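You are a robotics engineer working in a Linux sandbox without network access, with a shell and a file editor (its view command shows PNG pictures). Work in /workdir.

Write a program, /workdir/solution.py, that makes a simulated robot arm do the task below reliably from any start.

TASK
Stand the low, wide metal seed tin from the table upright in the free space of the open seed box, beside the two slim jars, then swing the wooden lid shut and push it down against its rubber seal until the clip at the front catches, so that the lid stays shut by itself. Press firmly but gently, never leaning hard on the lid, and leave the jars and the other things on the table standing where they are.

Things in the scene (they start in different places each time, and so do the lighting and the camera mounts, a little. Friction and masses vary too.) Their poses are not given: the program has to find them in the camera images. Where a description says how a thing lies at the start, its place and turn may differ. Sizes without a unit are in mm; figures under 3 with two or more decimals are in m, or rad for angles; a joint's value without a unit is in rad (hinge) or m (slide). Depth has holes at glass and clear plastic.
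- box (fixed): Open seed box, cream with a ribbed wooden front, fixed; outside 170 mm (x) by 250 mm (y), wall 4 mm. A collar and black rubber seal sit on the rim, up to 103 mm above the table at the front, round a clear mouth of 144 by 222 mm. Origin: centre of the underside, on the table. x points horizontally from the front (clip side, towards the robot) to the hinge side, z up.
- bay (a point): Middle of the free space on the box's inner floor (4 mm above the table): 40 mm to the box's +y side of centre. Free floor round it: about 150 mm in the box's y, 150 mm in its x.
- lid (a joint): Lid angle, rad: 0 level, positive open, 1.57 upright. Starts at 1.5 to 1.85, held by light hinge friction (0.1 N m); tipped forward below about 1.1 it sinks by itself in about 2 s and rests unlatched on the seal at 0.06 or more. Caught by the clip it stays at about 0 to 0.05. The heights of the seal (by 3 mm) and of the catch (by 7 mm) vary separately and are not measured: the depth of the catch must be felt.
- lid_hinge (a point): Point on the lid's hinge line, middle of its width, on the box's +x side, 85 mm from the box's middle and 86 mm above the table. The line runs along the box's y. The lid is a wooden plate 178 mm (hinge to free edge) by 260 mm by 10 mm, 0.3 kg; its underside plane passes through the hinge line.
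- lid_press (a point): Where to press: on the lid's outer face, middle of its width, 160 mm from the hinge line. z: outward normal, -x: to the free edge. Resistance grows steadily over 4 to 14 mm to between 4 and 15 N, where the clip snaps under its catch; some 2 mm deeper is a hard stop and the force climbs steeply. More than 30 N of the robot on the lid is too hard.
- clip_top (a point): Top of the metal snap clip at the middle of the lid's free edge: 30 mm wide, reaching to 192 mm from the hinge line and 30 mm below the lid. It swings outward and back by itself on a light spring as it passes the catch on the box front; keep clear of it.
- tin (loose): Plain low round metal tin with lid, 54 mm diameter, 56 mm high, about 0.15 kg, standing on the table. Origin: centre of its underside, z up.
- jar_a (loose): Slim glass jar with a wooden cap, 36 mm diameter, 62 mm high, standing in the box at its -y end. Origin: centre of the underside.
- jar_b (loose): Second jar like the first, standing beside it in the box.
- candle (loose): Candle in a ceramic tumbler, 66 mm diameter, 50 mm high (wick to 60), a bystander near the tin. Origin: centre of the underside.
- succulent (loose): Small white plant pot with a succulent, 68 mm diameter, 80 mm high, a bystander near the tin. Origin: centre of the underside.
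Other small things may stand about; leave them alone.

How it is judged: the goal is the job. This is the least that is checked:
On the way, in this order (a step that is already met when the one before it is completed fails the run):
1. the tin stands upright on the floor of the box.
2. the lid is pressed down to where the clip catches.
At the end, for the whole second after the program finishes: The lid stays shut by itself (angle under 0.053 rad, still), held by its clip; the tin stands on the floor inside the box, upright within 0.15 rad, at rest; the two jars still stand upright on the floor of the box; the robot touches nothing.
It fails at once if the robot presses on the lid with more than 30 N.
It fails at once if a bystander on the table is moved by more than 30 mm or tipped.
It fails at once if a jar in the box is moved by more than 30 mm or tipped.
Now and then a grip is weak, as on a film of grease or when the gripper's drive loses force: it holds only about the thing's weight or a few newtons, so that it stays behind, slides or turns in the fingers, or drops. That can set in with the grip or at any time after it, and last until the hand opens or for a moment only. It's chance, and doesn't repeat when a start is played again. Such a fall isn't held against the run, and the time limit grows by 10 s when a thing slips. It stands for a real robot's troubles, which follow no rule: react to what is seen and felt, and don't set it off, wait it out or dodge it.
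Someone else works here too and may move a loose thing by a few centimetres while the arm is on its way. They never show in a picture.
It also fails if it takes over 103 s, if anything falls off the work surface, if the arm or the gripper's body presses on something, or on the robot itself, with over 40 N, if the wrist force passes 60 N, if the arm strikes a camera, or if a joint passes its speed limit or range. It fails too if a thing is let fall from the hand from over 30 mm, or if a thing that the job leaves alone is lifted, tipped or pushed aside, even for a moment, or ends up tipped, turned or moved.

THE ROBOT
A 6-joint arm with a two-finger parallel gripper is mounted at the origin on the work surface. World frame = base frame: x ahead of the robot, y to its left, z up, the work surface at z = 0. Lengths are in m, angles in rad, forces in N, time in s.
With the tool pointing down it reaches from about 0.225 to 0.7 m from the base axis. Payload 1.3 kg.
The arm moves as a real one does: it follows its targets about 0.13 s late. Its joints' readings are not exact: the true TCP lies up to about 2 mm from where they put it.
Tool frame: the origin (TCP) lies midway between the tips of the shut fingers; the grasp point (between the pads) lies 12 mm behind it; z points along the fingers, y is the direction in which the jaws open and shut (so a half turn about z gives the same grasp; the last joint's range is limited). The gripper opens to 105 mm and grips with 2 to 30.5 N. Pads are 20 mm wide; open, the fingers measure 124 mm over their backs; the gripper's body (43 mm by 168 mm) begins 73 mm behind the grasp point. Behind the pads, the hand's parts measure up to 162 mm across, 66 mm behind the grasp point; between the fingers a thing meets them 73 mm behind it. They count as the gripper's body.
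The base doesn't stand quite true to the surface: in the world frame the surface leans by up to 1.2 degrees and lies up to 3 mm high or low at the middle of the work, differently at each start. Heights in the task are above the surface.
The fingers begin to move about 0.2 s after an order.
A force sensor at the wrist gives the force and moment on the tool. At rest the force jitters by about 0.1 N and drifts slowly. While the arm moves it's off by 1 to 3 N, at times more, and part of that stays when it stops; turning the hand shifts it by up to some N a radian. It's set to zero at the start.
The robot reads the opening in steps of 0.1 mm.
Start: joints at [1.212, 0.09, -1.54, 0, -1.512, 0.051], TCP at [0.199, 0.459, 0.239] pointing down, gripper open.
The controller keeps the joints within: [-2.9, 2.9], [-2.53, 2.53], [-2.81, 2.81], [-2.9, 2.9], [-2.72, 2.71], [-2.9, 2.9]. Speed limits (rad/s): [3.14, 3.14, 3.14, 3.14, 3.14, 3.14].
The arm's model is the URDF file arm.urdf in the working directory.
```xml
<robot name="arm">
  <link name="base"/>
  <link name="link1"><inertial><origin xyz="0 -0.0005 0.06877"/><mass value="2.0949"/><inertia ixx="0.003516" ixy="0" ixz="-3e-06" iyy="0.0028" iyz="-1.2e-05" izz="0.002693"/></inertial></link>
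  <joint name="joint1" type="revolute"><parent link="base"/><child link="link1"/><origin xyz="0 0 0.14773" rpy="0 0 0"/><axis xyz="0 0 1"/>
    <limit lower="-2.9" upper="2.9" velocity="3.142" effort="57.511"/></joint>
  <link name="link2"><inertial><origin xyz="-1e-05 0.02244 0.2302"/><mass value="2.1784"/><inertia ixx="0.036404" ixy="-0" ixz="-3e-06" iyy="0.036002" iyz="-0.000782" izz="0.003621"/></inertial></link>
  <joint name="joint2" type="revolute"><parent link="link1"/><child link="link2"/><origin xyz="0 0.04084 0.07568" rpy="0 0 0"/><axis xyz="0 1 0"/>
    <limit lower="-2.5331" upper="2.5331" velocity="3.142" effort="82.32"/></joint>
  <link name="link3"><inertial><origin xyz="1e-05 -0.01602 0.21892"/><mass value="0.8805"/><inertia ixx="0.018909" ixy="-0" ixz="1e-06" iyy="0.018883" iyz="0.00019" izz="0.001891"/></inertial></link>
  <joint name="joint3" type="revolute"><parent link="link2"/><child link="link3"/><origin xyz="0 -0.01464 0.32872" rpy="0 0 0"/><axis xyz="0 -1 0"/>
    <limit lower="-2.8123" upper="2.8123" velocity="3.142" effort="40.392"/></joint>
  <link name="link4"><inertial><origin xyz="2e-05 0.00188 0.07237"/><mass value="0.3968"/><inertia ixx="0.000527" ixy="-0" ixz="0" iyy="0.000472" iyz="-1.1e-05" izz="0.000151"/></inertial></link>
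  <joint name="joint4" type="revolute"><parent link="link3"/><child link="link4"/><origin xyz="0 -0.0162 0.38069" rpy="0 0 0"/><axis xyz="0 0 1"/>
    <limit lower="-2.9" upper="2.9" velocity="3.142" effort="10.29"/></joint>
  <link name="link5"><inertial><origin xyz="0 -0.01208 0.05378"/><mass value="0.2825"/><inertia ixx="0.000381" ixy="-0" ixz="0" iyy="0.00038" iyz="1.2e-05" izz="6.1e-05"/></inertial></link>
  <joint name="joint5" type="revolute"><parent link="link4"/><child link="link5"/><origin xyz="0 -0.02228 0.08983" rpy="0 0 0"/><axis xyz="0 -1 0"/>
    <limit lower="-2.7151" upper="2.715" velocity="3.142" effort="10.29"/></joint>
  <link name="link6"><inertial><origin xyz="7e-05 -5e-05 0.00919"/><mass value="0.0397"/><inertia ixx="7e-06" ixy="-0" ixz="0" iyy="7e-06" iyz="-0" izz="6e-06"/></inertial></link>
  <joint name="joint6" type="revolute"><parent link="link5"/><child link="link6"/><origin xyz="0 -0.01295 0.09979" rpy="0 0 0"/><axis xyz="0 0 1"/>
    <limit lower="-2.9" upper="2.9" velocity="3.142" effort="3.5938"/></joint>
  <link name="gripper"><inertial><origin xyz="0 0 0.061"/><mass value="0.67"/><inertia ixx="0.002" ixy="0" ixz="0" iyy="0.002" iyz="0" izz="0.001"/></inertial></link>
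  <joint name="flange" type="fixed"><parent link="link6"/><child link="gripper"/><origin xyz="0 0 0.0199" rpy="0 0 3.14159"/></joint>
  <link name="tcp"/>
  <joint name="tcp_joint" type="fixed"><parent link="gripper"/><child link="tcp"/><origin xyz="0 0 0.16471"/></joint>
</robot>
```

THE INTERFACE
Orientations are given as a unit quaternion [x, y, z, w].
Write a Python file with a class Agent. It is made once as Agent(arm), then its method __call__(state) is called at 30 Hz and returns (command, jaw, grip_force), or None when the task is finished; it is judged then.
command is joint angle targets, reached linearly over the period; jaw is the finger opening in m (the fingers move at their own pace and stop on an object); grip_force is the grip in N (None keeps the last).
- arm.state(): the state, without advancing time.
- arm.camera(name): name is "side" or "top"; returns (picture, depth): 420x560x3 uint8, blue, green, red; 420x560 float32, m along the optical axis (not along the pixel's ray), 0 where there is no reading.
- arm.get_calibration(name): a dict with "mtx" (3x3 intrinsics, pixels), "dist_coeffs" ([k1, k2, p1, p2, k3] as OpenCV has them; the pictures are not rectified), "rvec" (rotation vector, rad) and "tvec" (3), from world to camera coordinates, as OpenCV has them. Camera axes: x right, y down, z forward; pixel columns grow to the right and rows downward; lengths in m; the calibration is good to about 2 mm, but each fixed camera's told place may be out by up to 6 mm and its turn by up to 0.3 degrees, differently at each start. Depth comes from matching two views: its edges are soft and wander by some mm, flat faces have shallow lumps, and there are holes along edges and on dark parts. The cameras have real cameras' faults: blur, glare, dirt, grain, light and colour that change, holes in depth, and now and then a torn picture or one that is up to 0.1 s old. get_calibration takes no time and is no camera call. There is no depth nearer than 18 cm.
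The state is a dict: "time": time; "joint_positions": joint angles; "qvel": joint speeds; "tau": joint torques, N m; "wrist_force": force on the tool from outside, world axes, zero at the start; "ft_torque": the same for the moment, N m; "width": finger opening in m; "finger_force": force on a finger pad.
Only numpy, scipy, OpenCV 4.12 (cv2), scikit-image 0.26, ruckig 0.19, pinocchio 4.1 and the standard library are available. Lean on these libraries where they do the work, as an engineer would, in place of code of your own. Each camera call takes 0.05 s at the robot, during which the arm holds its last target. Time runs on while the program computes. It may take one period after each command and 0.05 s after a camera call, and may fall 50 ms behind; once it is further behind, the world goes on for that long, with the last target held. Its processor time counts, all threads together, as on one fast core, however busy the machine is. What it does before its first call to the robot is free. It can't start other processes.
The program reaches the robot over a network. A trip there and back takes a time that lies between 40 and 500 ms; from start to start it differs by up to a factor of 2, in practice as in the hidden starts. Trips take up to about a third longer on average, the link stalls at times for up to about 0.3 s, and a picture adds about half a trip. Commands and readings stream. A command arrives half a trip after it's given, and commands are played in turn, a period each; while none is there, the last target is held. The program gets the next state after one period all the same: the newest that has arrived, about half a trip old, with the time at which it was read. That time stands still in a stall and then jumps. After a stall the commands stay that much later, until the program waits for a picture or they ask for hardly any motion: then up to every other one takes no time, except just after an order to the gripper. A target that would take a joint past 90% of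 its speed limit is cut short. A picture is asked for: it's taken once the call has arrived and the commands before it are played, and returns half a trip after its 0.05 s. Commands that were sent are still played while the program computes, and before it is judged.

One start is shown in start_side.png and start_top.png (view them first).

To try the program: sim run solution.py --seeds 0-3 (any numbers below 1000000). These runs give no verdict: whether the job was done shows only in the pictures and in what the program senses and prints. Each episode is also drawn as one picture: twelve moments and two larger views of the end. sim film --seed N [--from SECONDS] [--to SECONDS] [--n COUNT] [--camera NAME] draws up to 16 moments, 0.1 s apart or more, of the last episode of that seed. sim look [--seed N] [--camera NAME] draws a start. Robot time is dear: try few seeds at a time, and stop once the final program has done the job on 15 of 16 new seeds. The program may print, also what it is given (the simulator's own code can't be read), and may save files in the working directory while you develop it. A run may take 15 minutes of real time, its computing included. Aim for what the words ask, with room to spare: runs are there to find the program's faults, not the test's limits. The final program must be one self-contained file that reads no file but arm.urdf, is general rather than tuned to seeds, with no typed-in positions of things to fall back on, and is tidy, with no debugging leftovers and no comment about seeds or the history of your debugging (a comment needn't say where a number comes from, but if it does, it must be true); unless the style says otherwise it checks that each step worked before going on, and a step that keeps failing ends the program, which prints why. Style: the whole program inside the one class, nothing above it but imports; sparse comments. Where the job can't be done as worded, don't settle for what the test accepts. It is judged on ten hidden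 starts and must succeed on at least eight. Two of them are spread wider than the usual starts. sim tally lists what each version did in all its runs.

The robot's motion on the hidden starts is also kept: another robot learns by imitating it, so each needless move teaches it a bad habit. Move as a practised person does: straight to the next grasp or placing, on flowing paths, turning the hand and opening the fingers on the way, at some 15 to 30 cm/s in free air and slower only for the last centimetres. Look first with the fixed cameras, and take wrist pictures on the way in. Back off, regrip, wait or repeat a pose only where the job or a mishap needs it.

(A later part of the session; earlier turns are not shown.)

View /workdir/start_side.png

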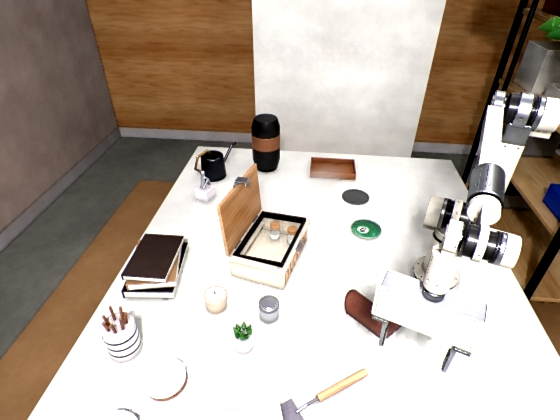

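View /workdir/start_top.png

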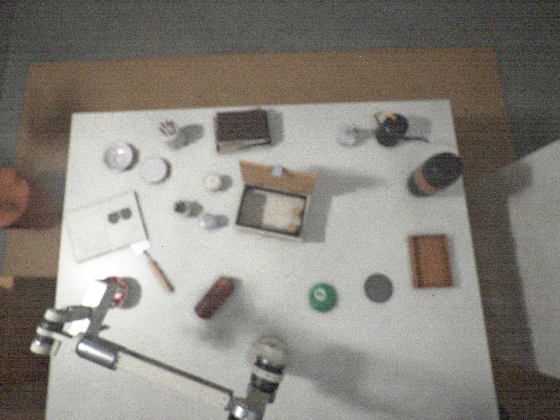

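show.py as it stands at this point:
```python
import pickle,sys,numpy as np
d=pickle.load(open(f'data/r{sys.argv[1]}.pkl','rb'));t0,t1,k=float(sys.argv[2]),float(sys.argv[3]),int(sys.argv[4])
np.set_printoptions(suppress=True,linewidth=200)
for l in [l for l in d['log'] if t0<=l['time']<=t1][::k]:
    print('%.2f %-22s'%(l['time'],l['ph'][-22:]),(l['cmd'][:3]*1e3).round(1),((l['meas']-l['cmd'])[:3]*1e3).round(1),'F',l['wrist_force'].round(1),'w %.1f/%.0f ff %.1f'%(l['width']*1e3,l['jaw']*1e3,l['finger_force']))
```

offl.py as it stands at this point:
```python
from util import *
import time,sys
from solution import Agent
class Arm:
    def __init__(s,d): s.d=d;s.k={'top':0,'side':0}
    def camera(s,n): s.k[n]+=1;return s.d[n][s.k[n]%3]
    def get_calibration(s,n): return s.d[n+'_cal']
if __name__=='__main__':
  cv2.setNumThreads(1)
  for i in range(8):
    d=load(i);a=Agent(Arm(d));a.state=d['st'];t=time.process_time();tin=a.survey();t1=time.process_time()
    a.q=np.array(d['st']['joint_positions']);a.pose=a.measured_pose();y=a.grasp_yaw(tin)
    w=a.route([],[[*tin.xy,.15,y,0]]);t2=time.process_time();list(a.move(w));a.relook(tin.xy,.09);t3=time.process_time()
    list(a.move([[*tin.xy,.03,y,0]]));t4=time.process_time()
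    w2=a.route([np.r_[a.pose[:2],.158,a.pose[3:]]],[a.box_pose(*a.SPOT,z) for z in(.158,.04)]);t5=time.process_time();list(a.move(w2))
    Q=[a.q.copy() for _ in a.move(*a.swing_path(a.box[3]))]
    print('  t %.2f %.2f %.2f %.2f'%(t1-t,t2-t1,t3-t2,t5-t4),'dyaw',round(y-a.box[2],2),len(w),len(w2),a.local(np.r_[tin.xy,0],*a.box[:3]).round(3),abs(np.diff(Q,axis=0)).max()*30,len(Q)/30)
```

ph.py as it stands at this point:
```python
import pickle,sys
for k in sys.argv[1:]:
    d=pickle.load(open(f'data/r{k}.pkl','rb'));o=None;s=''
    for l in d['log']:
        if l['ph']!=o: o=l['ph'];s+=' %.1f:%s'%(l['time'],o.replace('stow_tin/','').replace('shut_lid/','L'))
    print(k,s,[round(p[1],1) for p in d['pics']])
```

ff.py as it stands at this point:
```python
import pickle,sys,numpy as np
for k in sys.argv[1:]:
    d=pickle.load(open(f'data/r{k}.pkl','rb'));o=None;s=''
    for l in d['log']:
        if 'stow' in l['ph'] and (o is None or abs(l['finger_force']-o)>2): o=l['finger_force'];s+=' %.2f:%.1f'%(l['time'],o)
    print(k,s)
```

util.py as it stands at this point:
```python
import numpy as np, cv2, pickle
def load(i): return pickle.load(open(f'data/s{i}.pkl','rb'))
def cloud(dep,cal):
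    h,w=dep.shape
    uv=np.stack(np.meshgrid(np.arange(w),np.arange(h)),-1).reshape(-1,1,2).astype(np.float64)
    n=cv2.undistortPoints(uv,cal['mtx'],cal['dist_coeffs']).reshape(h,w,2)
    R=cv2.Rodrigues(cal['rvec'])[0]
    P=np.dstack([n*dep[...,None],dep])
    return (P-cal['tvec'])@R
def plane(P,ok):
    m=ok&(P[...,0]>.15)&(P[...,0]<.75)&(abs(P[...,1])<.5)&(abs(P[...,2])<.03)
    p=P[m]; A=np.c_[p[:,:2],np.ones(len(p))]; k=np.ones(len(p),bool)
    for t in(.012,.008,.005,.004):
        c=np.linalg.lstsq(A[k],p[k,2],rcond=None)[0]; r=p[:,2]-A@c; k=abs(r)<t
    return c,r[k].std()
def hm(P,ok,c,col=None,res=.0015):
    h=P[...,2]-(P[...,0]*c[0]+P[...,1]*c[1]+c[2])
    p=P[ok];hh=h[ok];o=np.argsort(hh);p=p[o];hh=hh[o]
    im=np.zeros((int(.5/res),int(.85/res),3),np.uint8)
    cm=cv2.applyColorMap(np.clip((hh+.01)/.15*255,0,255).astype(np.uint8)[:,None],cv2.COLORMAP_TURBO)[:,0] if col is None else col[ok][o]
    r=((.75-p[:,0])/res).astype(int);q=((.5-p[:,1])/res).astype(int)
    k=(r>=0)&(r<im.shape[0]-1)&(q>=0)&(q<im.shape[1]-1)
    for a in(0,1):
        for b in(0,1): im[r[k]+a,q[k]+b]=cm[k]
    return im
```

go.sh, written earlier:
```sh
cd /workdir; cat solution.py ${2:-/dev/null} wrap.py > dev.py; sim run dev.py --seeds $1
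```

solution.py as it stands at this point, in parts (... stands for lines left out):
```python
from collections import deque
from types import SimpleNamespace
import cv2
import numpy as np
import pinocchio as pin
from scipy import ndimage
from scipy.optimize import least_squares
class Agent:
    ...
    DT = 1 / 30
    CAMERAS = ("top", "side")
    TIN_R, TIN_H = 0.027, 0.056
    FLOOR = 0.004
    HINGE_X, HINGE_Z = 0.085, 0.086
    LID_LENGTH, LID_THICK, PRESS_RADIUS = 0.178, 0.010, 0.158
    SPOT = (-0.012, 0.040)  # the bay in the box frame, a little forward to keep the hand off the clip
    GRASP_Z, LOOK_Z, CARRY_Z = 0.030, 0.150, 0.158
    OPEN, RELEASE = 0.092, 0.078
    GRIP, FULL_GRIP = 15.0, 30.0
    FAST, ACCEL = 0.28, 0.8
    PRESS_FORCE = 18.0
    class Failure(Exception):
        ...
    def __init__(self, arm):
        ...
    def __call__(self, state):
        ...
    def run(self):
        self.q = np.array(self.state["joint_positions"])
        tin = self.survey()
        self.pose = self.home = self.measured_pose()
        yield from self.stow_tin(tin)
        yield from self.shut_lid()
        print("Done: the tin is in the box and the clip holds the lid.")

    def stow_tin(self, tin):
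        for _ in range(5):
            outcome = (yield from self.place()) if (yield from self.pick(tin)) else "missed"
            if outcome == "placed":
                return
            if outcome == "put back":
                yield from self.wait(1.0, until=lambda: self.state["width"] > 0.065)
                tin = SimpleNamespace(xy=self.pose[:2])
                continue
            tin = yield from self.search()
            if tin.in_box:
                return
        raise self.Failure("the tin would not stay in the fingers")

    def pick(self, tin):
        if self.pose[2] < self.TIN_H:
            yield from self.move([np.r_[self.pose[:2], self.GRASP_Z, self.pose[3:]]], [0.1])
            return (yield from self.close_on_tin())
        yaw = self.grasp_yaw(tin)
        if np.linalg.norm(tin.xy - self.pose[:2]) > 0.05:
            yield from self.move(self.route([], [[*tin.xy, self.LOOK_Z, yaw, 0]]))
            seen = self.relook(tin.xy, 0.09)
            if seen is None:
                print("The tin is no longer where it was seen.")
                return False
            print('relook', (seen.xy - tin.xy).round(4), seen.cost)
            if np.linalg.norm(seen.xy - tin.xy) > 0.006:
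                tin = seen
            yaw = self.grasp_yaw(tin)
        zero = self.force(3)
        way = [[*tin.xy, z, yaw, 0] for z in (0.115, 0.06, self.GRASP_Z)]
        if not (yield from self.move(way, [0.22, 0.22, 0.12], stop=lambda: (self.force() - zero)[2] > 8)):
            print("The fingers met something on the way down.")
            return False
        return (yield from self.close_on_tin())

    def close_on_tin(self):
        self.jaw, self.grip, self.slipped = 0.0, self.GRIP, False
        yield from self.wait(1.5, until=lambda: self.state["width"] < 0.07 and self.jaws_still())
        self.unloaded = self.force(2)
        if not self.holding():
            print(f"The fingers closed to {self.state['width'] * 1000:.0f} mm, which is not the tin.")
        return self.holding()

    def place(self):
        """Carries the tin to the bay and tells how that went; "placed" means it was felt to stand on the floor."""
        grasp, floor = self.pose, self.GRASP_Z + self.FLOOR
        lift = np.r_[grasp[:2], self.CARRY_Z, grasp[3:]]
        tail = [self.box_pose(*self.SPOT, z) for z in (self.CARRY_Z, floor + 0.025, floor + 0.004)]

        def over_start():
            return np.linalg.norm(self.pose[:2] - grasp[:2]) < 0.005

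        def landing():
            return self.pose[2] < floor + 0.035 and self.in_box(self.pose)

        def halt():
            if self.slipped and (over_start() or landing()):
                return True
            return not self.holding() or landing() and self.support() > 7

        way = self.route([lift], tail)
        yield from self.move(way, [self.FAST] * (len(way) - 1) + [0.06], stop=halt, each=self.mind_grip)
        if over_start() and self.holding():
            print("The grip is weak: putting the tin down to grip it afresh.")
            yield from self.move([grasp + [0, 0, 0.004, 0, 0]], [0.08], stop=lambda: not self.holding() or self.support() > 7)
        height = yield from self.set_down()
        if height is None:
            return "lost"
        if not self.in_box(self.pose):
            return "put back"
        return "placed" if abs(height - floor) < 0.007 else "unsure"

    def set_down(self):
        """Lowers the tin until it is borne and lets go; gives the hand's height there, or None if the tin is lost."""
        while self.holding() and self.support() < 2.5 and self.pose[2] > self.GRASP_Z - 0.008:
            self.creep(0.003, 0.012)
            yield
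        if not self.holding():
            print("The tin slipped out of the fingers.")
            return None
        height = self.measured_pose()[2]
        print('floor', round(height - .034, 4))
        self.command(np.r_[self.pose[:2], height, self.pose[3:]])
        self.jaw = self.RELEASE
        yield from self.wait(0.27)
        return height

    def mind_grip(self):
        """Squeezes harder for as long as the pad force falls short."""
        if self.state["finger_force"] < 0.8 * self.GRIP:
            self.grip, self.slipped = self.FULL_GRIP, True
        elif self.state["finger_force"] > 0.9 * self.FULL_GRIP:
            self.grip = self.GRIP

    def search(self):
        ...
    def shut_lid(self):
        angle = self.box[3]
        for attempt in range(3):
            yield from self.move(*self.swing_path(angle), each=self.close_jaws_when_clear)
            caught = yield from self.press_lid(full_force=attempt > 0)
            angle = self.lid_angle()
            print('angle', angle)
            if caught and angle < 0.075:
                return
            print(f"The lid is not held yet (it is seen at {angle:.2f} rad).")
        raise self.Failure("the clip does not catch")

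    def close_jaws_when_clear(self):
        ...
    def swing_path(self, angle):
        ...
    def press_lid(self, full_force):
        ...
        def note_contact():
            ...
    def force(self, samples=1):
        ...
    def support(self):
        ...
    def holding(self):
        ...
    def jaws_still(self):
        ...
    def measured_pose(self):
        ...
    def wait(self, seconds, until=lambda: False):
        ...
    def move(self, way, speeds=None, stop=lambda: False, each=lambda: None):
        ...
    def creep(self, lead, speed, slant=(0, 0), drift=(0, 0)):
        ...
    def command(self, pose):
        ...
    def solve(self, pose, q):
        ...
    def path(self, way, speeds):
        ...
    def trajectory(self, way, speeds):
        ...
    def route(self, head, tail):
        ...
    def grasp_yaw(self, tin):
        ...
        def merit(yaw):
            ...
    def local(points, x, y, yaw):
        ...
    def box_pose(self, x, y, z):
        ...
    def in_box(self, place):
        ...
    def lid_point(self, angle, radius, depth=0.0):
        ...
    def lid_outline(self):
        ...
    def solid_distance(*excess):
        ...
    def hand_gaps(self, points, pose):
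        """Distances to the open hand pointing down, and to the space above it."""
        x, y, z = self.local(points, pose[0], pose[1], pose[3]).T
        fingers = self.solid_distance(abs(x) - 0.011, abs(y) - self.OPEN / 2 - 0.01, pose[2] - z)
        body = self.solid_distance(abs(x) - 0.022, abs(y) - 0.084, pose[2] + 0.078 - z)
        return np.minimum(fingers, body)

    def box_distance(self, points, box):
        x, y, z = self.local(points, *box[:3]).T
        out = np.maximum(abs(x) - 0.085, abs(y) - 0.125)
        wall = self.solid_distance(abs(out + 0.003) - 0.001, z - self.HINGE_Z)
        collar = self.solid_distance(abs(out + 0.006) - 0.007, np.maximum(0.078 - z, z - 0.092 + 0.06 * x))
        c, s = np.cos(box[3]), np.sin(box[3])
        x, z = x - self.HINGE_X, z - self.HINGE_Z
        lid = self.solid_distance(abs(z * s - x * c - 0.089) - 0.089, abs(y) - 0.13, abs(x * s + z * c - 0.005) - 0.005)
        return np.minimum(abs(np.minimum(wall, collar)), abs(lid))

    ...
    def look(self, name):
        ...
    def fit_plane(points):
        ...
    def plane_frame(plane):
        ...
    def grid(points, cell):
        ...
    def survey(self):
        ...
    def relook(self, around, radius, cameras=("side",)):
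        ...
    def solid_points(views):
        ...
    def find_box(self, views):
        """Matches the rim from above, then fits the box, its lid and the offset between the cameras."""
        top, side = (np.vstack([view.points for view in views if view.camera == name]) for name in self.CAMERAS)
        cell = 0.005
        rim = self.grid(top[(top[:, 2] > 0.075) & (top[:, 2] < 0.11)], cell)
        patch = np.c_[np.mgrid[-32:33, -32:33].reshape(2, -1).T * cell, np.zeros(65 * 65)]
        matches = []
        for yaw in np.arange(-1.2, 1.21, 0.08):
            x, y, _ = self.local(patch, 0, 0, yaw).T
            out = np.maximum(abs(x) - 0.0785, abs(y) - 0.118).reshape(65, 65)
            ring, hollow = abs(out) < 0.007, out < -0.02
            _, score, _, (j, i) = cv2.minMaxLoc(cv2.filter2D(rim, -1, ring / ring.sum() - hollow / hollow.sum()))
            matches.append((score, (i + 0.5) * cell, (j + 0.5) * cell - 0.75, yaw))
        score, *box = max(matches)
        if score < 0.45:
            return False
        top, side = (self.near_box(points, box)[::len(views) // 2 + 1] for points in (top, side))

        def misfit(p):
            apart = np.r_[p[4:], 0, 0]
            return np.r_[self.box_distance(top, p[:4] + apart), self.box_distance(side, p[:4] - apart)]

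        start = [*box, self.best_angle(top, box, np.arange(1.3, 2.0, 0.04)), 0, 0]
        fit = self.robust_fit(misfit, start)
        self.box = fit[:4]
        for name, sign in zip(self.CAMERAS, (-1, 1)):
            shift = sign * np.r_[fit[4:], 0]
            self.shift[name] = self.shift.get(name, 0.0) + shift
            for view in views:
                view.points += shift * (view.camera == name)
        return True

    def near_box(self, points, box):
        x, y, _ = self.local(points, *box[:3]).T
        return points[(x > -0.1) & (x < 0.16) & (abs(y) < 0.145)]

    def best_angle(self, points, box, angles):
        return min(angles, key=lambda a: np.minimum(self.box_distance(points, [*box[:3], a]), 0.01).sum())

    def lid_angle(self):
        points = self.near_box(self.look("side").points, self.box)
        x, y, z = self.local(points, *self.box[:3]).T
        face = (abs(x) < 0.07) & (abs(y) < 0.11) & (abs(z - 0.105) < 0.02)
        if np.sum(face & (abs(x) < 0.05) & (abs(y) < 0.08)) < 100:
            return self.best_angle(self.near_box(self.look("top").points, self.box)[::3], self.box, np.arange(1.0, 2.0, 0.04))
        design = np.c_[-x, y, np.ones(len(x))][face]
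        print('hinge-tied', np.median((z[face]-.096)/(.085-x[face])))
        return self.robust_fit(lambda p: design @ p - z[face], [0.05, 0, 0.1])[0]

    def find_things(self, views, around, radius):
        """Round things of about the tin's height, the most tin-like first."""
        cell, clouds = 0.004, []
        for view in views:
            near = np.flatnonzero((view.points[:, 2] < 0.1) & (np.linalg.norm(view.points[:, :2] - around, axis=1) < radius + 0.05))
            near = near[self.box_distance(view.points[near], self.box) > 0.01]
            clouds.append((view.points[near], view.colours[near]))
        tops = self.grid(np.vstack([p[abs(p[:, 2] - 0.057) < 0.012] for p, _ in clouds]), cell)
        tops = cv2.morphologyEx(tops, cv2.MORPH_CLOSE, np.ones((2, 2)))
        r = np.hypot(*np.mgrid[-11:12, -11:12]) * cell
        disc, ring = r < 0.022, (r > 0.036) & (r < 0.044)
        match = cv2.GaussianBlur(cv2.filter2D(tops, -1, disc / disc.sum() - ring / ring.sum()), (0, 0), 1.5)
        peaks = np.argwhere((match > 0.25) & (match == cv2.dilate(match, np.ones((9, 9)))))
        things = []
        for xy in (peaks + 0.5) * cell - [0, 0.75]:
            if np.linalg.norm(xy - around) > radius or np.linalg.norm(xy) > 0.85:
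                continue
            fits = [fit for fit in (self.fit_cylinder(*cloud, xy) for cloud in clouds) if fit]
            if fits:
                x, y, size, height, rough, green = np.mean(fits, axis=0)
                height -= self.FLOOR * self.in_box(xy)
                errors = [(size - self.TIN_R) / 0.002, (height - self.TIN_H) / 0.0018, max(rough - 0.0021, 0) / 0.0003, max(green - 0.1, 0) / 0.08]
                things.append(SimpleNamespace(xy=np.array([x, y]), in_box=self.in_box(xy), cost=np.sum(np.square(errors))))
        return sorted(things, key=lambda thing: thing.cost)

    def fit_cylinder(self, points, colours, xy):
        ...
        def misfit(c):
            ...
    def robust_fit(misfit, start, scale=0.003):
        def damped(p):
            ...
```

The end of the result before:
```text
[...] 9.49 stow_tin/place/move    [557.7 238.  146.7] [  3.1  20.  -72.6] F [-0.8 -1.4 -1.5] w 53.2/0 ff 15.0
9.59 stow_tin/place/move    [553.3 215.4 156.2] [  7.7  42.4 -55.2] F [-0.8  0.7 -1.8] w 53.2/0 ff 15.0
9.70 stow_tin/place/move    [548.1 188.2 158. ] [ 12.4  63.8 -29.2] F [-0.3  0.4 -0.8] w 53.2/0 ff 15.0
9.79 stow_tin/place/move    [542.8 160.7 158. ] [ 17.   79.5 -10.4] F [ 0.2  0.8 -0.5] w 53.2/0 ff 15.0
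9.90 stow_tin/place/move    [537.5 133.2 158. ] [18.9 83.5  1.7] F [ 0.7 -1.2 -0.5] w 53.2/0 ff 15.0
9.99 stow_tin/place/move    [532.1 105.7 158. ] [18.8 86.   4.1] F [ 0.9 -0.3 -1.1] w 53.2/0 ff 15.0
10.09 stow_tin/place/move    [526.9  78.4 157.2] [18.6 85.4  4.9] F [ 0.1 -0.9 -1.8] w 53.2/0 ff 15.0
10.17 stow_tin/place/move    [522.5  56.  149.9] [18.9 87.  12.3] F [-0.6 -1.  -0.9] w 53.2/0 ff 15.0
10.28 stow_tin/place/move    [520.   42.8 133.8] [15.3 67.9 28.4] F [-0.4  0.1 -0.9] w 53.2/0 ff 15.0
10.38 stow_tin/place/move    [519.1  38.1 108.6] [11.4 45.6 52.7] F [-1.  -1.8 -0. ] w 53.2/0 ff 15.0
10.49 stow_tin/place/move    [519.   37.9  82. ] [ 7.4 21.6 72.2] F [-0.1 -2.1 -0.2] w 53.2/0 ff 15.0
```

```bash
cd /workdir; python show.py 871531 14 21.5 10; python - <<'E'
s=open('solution.py').read()
def rep(a,b):
    global s
    assert s.count(a)==1,a
    s=s.replace(a,b)
a=s.index("    def stow_tin");b=s.index("    def mind_grip")
s=s[:a]+'''    def stow_tin(self, tin):
        for _ in range(5):
            if (yield from self.pick(tin)) and (yield from self.place()):
                return
            tin = yield from self.search()
            if tin.in_box:
                return
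        raise self.Failure("the tin would not stay in the fingers")

    def pick(self, tin):
        """Grips the tin from above, after a last look from just over it in case it has been moved."""
        if np.linalg.norm(tin.xy - self.pose[:2]) > 0.05:
            yield from self.move(self.route([], [[*tin.xy, self.LOOK_Z, self.grasp_yaw(tin), 0]]))
            seen = self.relook(tin.xy, 0.09)
            if seen is None:
                print("The tin is no longer where it was seen.")
                return False
            print('relook', (seen.xy - tin.xy).round(4), seen.cost)
            if np.linalg.norm(seen.xy - tin.xy) > 0.006:
                tin = seen
        yaw, zero = self.grasp_yaw(tin), self.force(3)
        way = [[*tin.xy, z, yaw, 0] for z in (0.115, 0.06, self.GRASP_Z)]
        if not (yield from self.move(way, [0.22, 0.22, 0.12], stop=lambda: (self.force() - zero)[2] > 8)):
            print("The fingers met something on the way down.")
            return False
        return (yield from self.close_on_tin())

    def close_on_tin(self):
        self.jaw, self.grip, self.slipped = 0.0, self.GRIP, False
        yield from self.wait(1.5, until=lambda: self.state["finger_force"] > 0.5 and self.jaws_still())
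        self.unloaded = self.force(2)
        if not self.holding():
            print(f"The fingers closed to {self.state['width'] * 1000:.0f} mm, which is not the tin.")
        return self.holding()

    def place(self, regrips=2):
        """Carries the tin to the bay; true if it was felt to stand on the floor there."""
        grasp, floor = self.pose, self.GRASP_Z + self.FLOOR
        lift = np.r_[grasp[:2], self.CARRY_Z, grasp[3:]]
        way = self.route([lift], [self.box_pose(*self.SPOT, z) for z in (self.CARRY_Z, floor + 0.025, floor + 0.004)])

        def lifting():
            return np.linalg.norm(self.pose[:2] - grasp[:2]) < 0.005

        def halt():
            landing = self.pose[2] < floor + 0.03 and self.in_box(self.pose)
            weak = self.slipped and (landing or lifting() and regrips > 0)
            return weak or not self.holding() or landing and self.support() > 7

        yield from self.move(way, [self.FAST] * (len(way) - 1) + [0.06], stop=halt, each=self.mind_grip)
        if lifting() and self.holding():
            print("The grip is weak: putting the tin down to grip it afresh.")
            return (yield from self.regrip(grasp)) and (yield from self.place(regrips - 1))
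        return (yield from self.set_down(floor))

    def regrip(self, grasp):
        self.grip = self.GRIP
        yield from self.move([grasp], [0.06], stop=lambda: not self.holding() or self.support() > 7)
        if not self.holding():
            return False
        self.jaw = self.RELEASE
        yield from self.wait(0.27)
        yield from self.move([grasp], [0.06])
        yield from self.wait(1.0, until=lambda: self.state["width"] > 0.062)
        return (yield from self.close_on_tin())

    def set_down(self, floor):
        """Lowers the tin until the floor bears it, which is early if it has slid down in the fingers."""
        while self.holding():
            above = self.measured_pose()[2] - floor
            if above < -0.005 or above < 0.027 and self.support() > (1.0 if above < 0.006 else 5.0):
                print('floor', round(above, 4))
                self.command(np.r_[self.pose[:2], floor + above, self.pose[3:]])
                self.jaw = self.RELEASE
                yield from self.wait(0.27)
                return -0.005 <= above < 0.007
            if self.support() > 20:
                raise self.Failure("something is in the tin's way in the box")
            self.creep(0.0035, 0.015)
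            yield
        print("The tin slipped out of the fingers.")
        return False

'''+s[b:]
rep("    def box_distance(self, points, box):\n","    def box_distance(self, points, box, face=0.0):\n        \"\"\"Distances to the walls, the collar and one face of the lid (0 its underside, LID_THICK its outer face).\"\"\"\n")
rep("abs(x * s + z * c - 0.005) - 0.005)","abs(x * s + z * c - face))")
rep('''        def misfit(p):
            apart = np.r_[p[4:], 0, 0]
            return np.r_[self.box_distance(top, p[:4] + apart), self.box_distance(side, p[:4] - apart)]

        start = [*box, self.best_angle(top, box, np.arange(1.3, 2.0, 0.04)), 0, 0]
        fit = self.robust_fit(misfit, start)
''','''        angle = self.best_angle(top, box, np.arange(1.3, 2.0, 0.04))
        x, _, z = self.local(self.rays["side"][1], *box) - [self.HINGE_X, 0, self.HINGE_Z]
        face = self.LID_THICK * (x * np.sin(angle) + z * np.cos(angle) > 0)

        def misfit(p):
            apart = np.r_[p[4:], 0, 0]
            return np.r_[self.box_distance(top, p[:4] + apart), self.box_distance(side, p[:4] - apart, face)]

        fit = self.robust_fit(misfit, [*box, angle, 0, 0])
''')
rep("1]\n        for points in" if False else "for points in (top, side))\n\n","for points in (top, side))\n")
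a=s.index("    def lid_angle");b=s.index("    def find_things")
s=s[:a]+'''    def lid_angle(self):
        x, y, z = self.local(self.look("side").points, *self.box[:3]).T
        face = (abs(x + 0.02) < 0.04) & (abs(y) < 0.085) & (abs(z - 0.11) < 0.025)
        if face.sum() > 100:
            return np.median((z[face] - self.HINGE_Z - self.LID_THICK) / (self.HINGE_X - x[face]))
        points = np.vstack([self.near_box(self.look(name).points, self.box) for name in self.CAMERAS])
        return self.best_angle(points[::3], self.box, np.arange(0, 2.0, 0.04))

'''+s[b:]
rep("angle < 0.075","angle < 0.065")
open('solution.py','w').write(s)
E
OMP_NUM_THREADS=1 python offl.py | grep box | cut -c1-70
cat > inj.py <<'E'

_Plain = Agent
class Agent(_Plain):
    _dropped = 0
    def __call__(s, st):
        r = super().__call__(st)
        if r is None or not hasattr(s,'box'): return r
        if s._dropped == 0 and s.jaw == 0 and s.holding() and s.pose[2] > .1:
            y = s.local(s.pose[:3], *s.box[:3])[1]
            if y < _DROP_Y: s._dropped = 1
        if 0 < s._dropped < 8:
            s._dropped += 1
            return r[0], 0.066, r[2]
        return r
E
(echo; echo "_DROP_Y=0.3"; cat inj.py) > i1.py; bash go.sh 2 i1.py;  (echo; echo "_DROP_Y=0.08"; cat inj.py) > i1.py; bash go.sh 4 i1.py
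```

```text
14.02 shut_lid/move          [ 313.3 -245.4  121.1] [25.3  2.8 38.6] F [0.4 2.1 1.3] w 0.4/0 ff 0.3
14.35 shut_lid/press_lid     [ 313.3 -245.4  119.6] [1.  0.7 2.7] F [-1.   1.  -0.7] w 0.4/0 ff 0.0
14.69 shut_lid/press_lid     [ 313.3 -245.4  115.9] [ 0.6 -0.1  4.2] F [-0.7  1.   0.5] w 0.4/0 ff 0.0
15.02 shut_lid/press_lid     [ 313.3 -245.4  113.4] [ 0.6 -0.2  4.3] F [-0.4  0.6  0.4] w 0.4/0 ff 0.0
15.36 shut_lid/press_lid     [ 313.3 -245.4  110.1] [0.1 0.  3.7] F [-0.6  0.7  0.2] w 0.4/0 ff 0.0
15.68 shut_lid/press_lid     [ 313.3 -245.4  107.6] [ 0.1 -0.   3.8] F [-0.4  0.8  0.9] w 0.4/0 ff 0.4
16.02 shut_lid/press_lid     [ 312.7 -245.2  105.4] [ 0.3 -0.1  2.7] F [-2.5  2.2  3.9] w 0.4/0 ff 1.7
16.36 shut_lid/press_lid     [ 312.1 -244.9  103.4] [ 0.7 -0.4  2.4] F [-2.9  3.1  5.2] w 0.4/0 ff 2.4
16.69 shut_lid/press_lid     [ 311.6 -244.6  101.7] [ 1.  -0.6  2.6] F [-3.1  3.1  6.4] w 0.4/0 ff 3.0
17.02 shut_lid/press_lid     [ 311.  -244.3  100. ] [ 1.4 -0.9  3. ] F [-2.7  3.   7.3] w 0.4/0 ff 3.6
17.34 shut_lid/press_lid     [ 310.5 -244.    98.4] [ 1.8 -1.1  3.4] F [-2.7  3.   8.5] w 0.4/0 ff 4.1
17.69 shut_lid/press_lid     [ 310.1 -243.7   96.9] [ 2.2 -1.4  3.7] F [-2.2  2.9  9.4] w 0.4/0 ff 4.6
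18.02 shut_lid/press_lid     [ 309.6 -243.4   95.6] [ 2.6 -1.6  4.1] F [-2.1  2.8  9.9] w 0.4/0 ff 4.9
18.36 shut_lid/press_lid     [ 309.3 -243.1   94.4] [ 2.9 -1.8  4.2] F [-1.6  2.5 10.4] w 0.4/0 ff 5.1
18.54 shut_lid/press_lid     [ 309.1 -243.    93.9] [ 3.  -2.   4.3] F [-2.1  2.6 11.6] w 0.4/0 ff 5.6
19.02 shut_lid/press_lid     [ 308.8 -242.8   93. ] [ 3.3 -2.2  4.4] F [-2.1  2.6 11.9] w 0.4/0 ff 5.9
19.36 shut_lid/press_lid     [ 308.5 -242.6   92.4] [ 3.5 -2.3  4.4] F [-2.1  2.4 12.6] w 0.4/0 ff 6.2
19.65 shut_lid/press_lid     [ 308.3 -242.5   92. ] [ 3.7 -2.5  4.5] F [-1.8  2.1 13. ] w 0.4/0 ff 6.4
20.02 shut_lid/press_lid     [ 308.1 -242.3   91.6] [ 3.9 -2.6  4.5] F [-2.   1.9 13.4] w 0.4/0 ff 6.6
20.34 shut_lid/press_lid     [ 307.9 -242.2   91.4] [ 4.1 -2.7  4.7] F [-2.5  2.5 15.5] w 0.4/0 ff 7.7
20.69 shut_lid/press_lid     [ 307.7 -242.    91.2] [ 4.3 -2.9  4.8] F [-2.8  2.8 17. ] w 0.4/0 ff 8.5
21.02 hut_lid/press_lid/move [ 307.5 -241.9   92. ] [ 4.5 -3.   4.1] F [-3.   3.1 18.3] w 0.4/0 ff 9.1
21.36 hut_lid/press_lid/move [ 307.5 -241.9   99.7] [ 4.5 -3.  -3.6] F [-1.8  2.3 16.4] w 0.4/0 ff 8.1
box [ 0.463 -0.102 -0.343  1.775] [0.0032 0.0025 0.    ] [([0.507, 0.1
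box [ 0.513 -0.076  0.265  1.667] [-0.0041  0.0058  0.    ] [([0.468, 
box [ 0.436 -0.281 -0.289  1.551] [-0.0012 -0.0036  0.    ] [([0.572, 
box [ 0.546 -0.108  0.028  1.592] [ 0.0001 -0.0021  0.    ] [([0.647, 
box [ 0.478 -0.043 -0.298  1.579] [-0.0016  0.0009  0.    ] [([0.515, 
box [ 0.536 -0.104 -0.161  1.545] [-0.0016  0.0017  0.    ] [([0.564, 
box [ 0.409 -0.243 -0.104  1.638] [-0.0001 -0.0037  0.    ] [([0.531, 
box [ 0.526 -0.008 -0.203  1.803] [-0.0028 -0.0027  0.    ] [([0.562, 
seed 2: ran (29.96 s, 0.47 s of it while the program computed)
  peaks (forces smoothed over 0.04 s; joint_speed as a share of its limit): {'wrist_N': 20.13, 'joint_speed': 0.38}; upsets: ['tin was moved 19 mm at 3.2 s']
  printed:
    box [ 0.437 -0.28  -0.29   1.547] [-0.0006 -0.0028  0.    ] [([0.572, 0.343], 1.3), ([0.513, 0.206], 16.0), ([0.634, 0.222], 52.4)]
      things [([0.587, 0.334], 2.3)]
    relook [ 0.0147 -0.0088] 2.26086155191729
    The tin slipped out of the fingers.
      things [([0.438, -0.376], 31.8), ([0.329, -0.371], 270.5)]
      things [([0.442, -0.377], 22.9), ([0.486, -0.037], 43.8), ([-2.35, -0.831], 1891519.1)]
      things [([0.487, -0.037], 1.1), ([0.447, -0.371], 19.9), ([-0.451, -0.485], 170767.1)]
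    search namespace(xy=array([ 0.48726696, -0.03697592]), in_box=np.False_, cost=np.float64(1.0908320549643473))
      things [([0.486, -0.037], 0.4)]
    relook [-0.001   0.0002] 0.44280365931788723
    floor 0.0007
    press [1.11600e-01 1.09000e-02 2.70000e-03 1.51331e+01]
    angle 0.026984224020552696
    Done: the tin is in the box and the clip holds the lid.
    KEY 680656
seed 2 drawn, picture: /workdir/pics/film_22_2.png
1 run
seed 4: ran (19.15 s, 0.38 s of it while the program computed)
  peaks (forces smoothed over 0.04 s; joint_speed as a share of its limit): {'wrist_N': 18.5, 'joint_speed': 0.37}
  printed:
    box [ 0.477 -0.043 -0.298  1.579] [-0.0014  0.0018  0.    ] [([0.515, 0.321], 0.5), ([0.672, 0.25], 15.0), ([0.528, 0.212], 36.5)]
      things [([0.513, 0.324], 0.3), ([0.501, 0.248], 43.2)]
    relook [-0.0022  0.0028] 0.31448401906799656
    The tin slipped out of the fingers.
      things [([0.511, 0.321], 0.0), ([0.232, 0.176], 92.0)]
    search namespace(xy=array([0.51073174, 0.32071294]), in_box=np.False_, cost=np.float64(0.03388287371373644))
    The tin slipped out of the fingers.
      things [([0.489, 0.004], 7.0), ([0.238, -0.17], 7379.7)]
    search namespace(xy=array([0.48885697, 0.00375169]), in_box=np.True_, cost=np.float64(6.9752626741403665))
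    press [1.1550e-01 9.6000e-03 2.7000e-03 1.3274e+01]
    angle 0.025993557486674257
    Done: the tin is in the box and the clip holds the lid.
    KEY 339501
seed 4 drawn, picture: /workdir/pics/film_23_4.png
1 run
```

View /workdir/pics/film_23_4.png

```bash
cd /workdir; python ph.py 680656 339501; python ff.py 680656 339501; python - <<'E'
from util import *
r=[];r2=[]
for k,idx in(('680656',(5,7,8)),('339501',(6,))):
  d=pickle.load(open(f'data/r{k}.pkl','rb'))
  for i in idx:
    n,t,(im,dep)=d['pics'][i]
    P=cloud(dep,d['cal'][n]);h=P[...,2]
    c=cv2.applyColorMap(np.clip((h+.01)/.15*255,0,255).astype(np.uint8),cv2.COLORMAP_TURBO);c[dep==0]=0
    f=lambda x:cv2.resize(x[120:340,210:360],None,fx=2.6,fy=2.6,interpolation=cv2.INTER_NEAREST)
    r.append(f(im));r2.append(f(c))
cv2.imwrite('pics/t.png',np.vstack([np.hstack(r),np.hstack(r2)]))
E
```

View /workdir/pics/t.png

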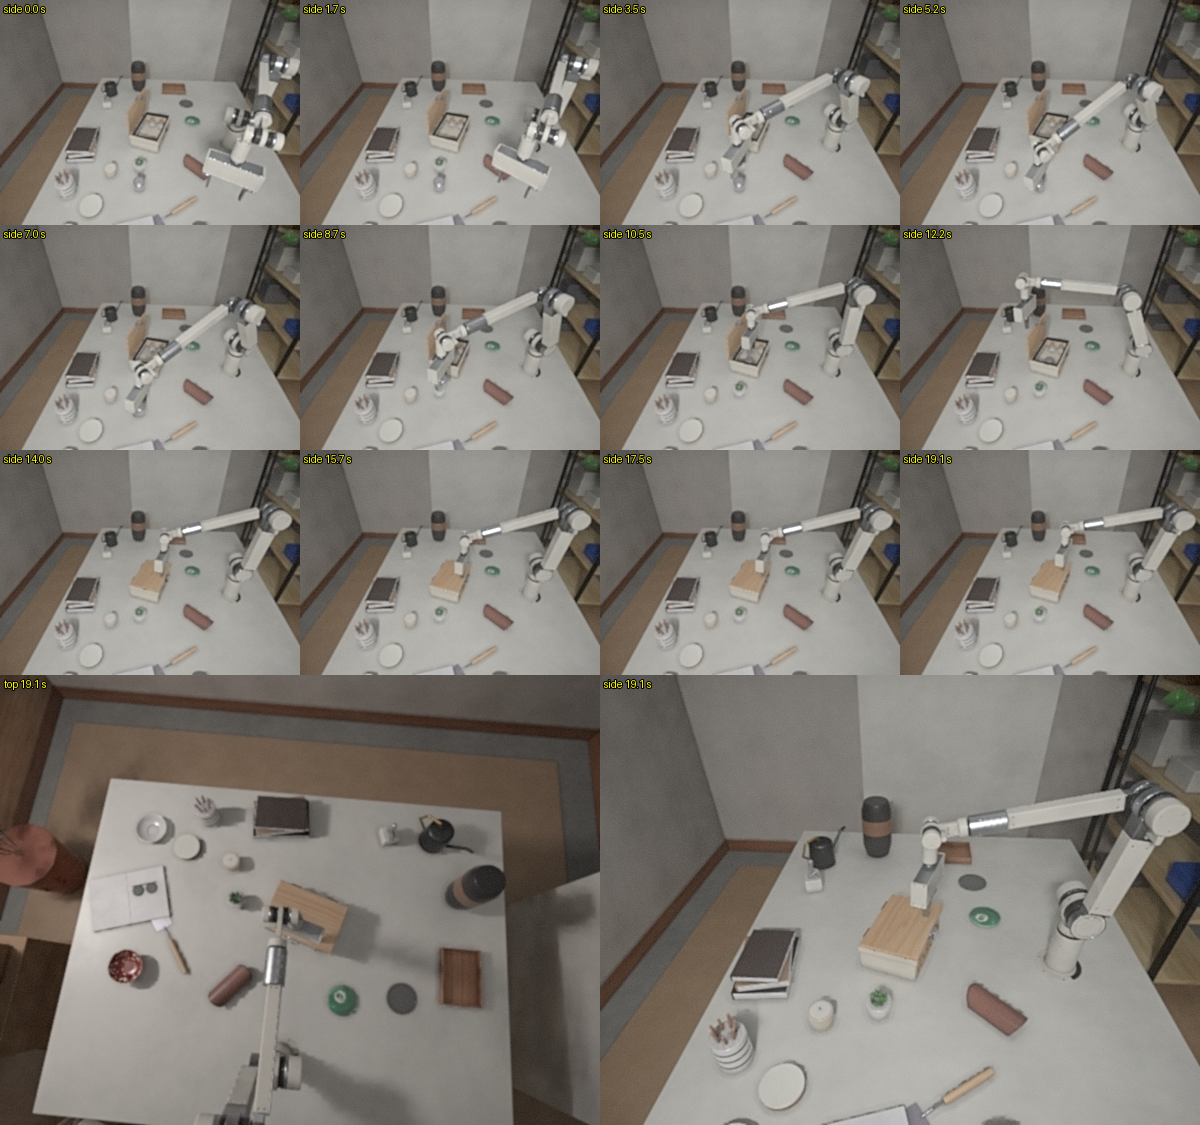

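```text
680656  0.0:pick/move 4.7:pick/close_on_tin/wait 5.6:place/move 7.8:search/move 11.2:search/wait 11.3:pick/move 15.9:pick/close_on_tin/wait 16.6:place/move 18.7:place/set_down 19.8:place/set_down/wait 20.1:Lmove 23.3:Lpress_lid 27.3:Lpress_lid/move 28.3: [0.2, 0.5, 0.8, 1.0, 3.9, 8.1, 8.3, 11.6, 11.9, 15.0, 28.6]
339501  0.0:pick/move 4.3:pick/close_on_tin/wait 5.1:place/move 5.8:pick/move 7.0:pick/close_on_tin/wait 7.6:place/move 9.6:search/wait 9.9:search/move 10.6:Lmove 13.7:Lpress_lid 16.6:Lpress_lid/move 17.6: [0.1, 0.3, 0.5, 0.7, 3.4, 6.1, 10.8, 17.8]
680656  0.00:0.0 5.54:15.0 7.74:3.0 7.78:0.0 16.55:14.9
339501  0.00:0.0 5.05:15.0 5.45:12.8 5.78:0.0 7.57:16.2 9.56:0.0
```

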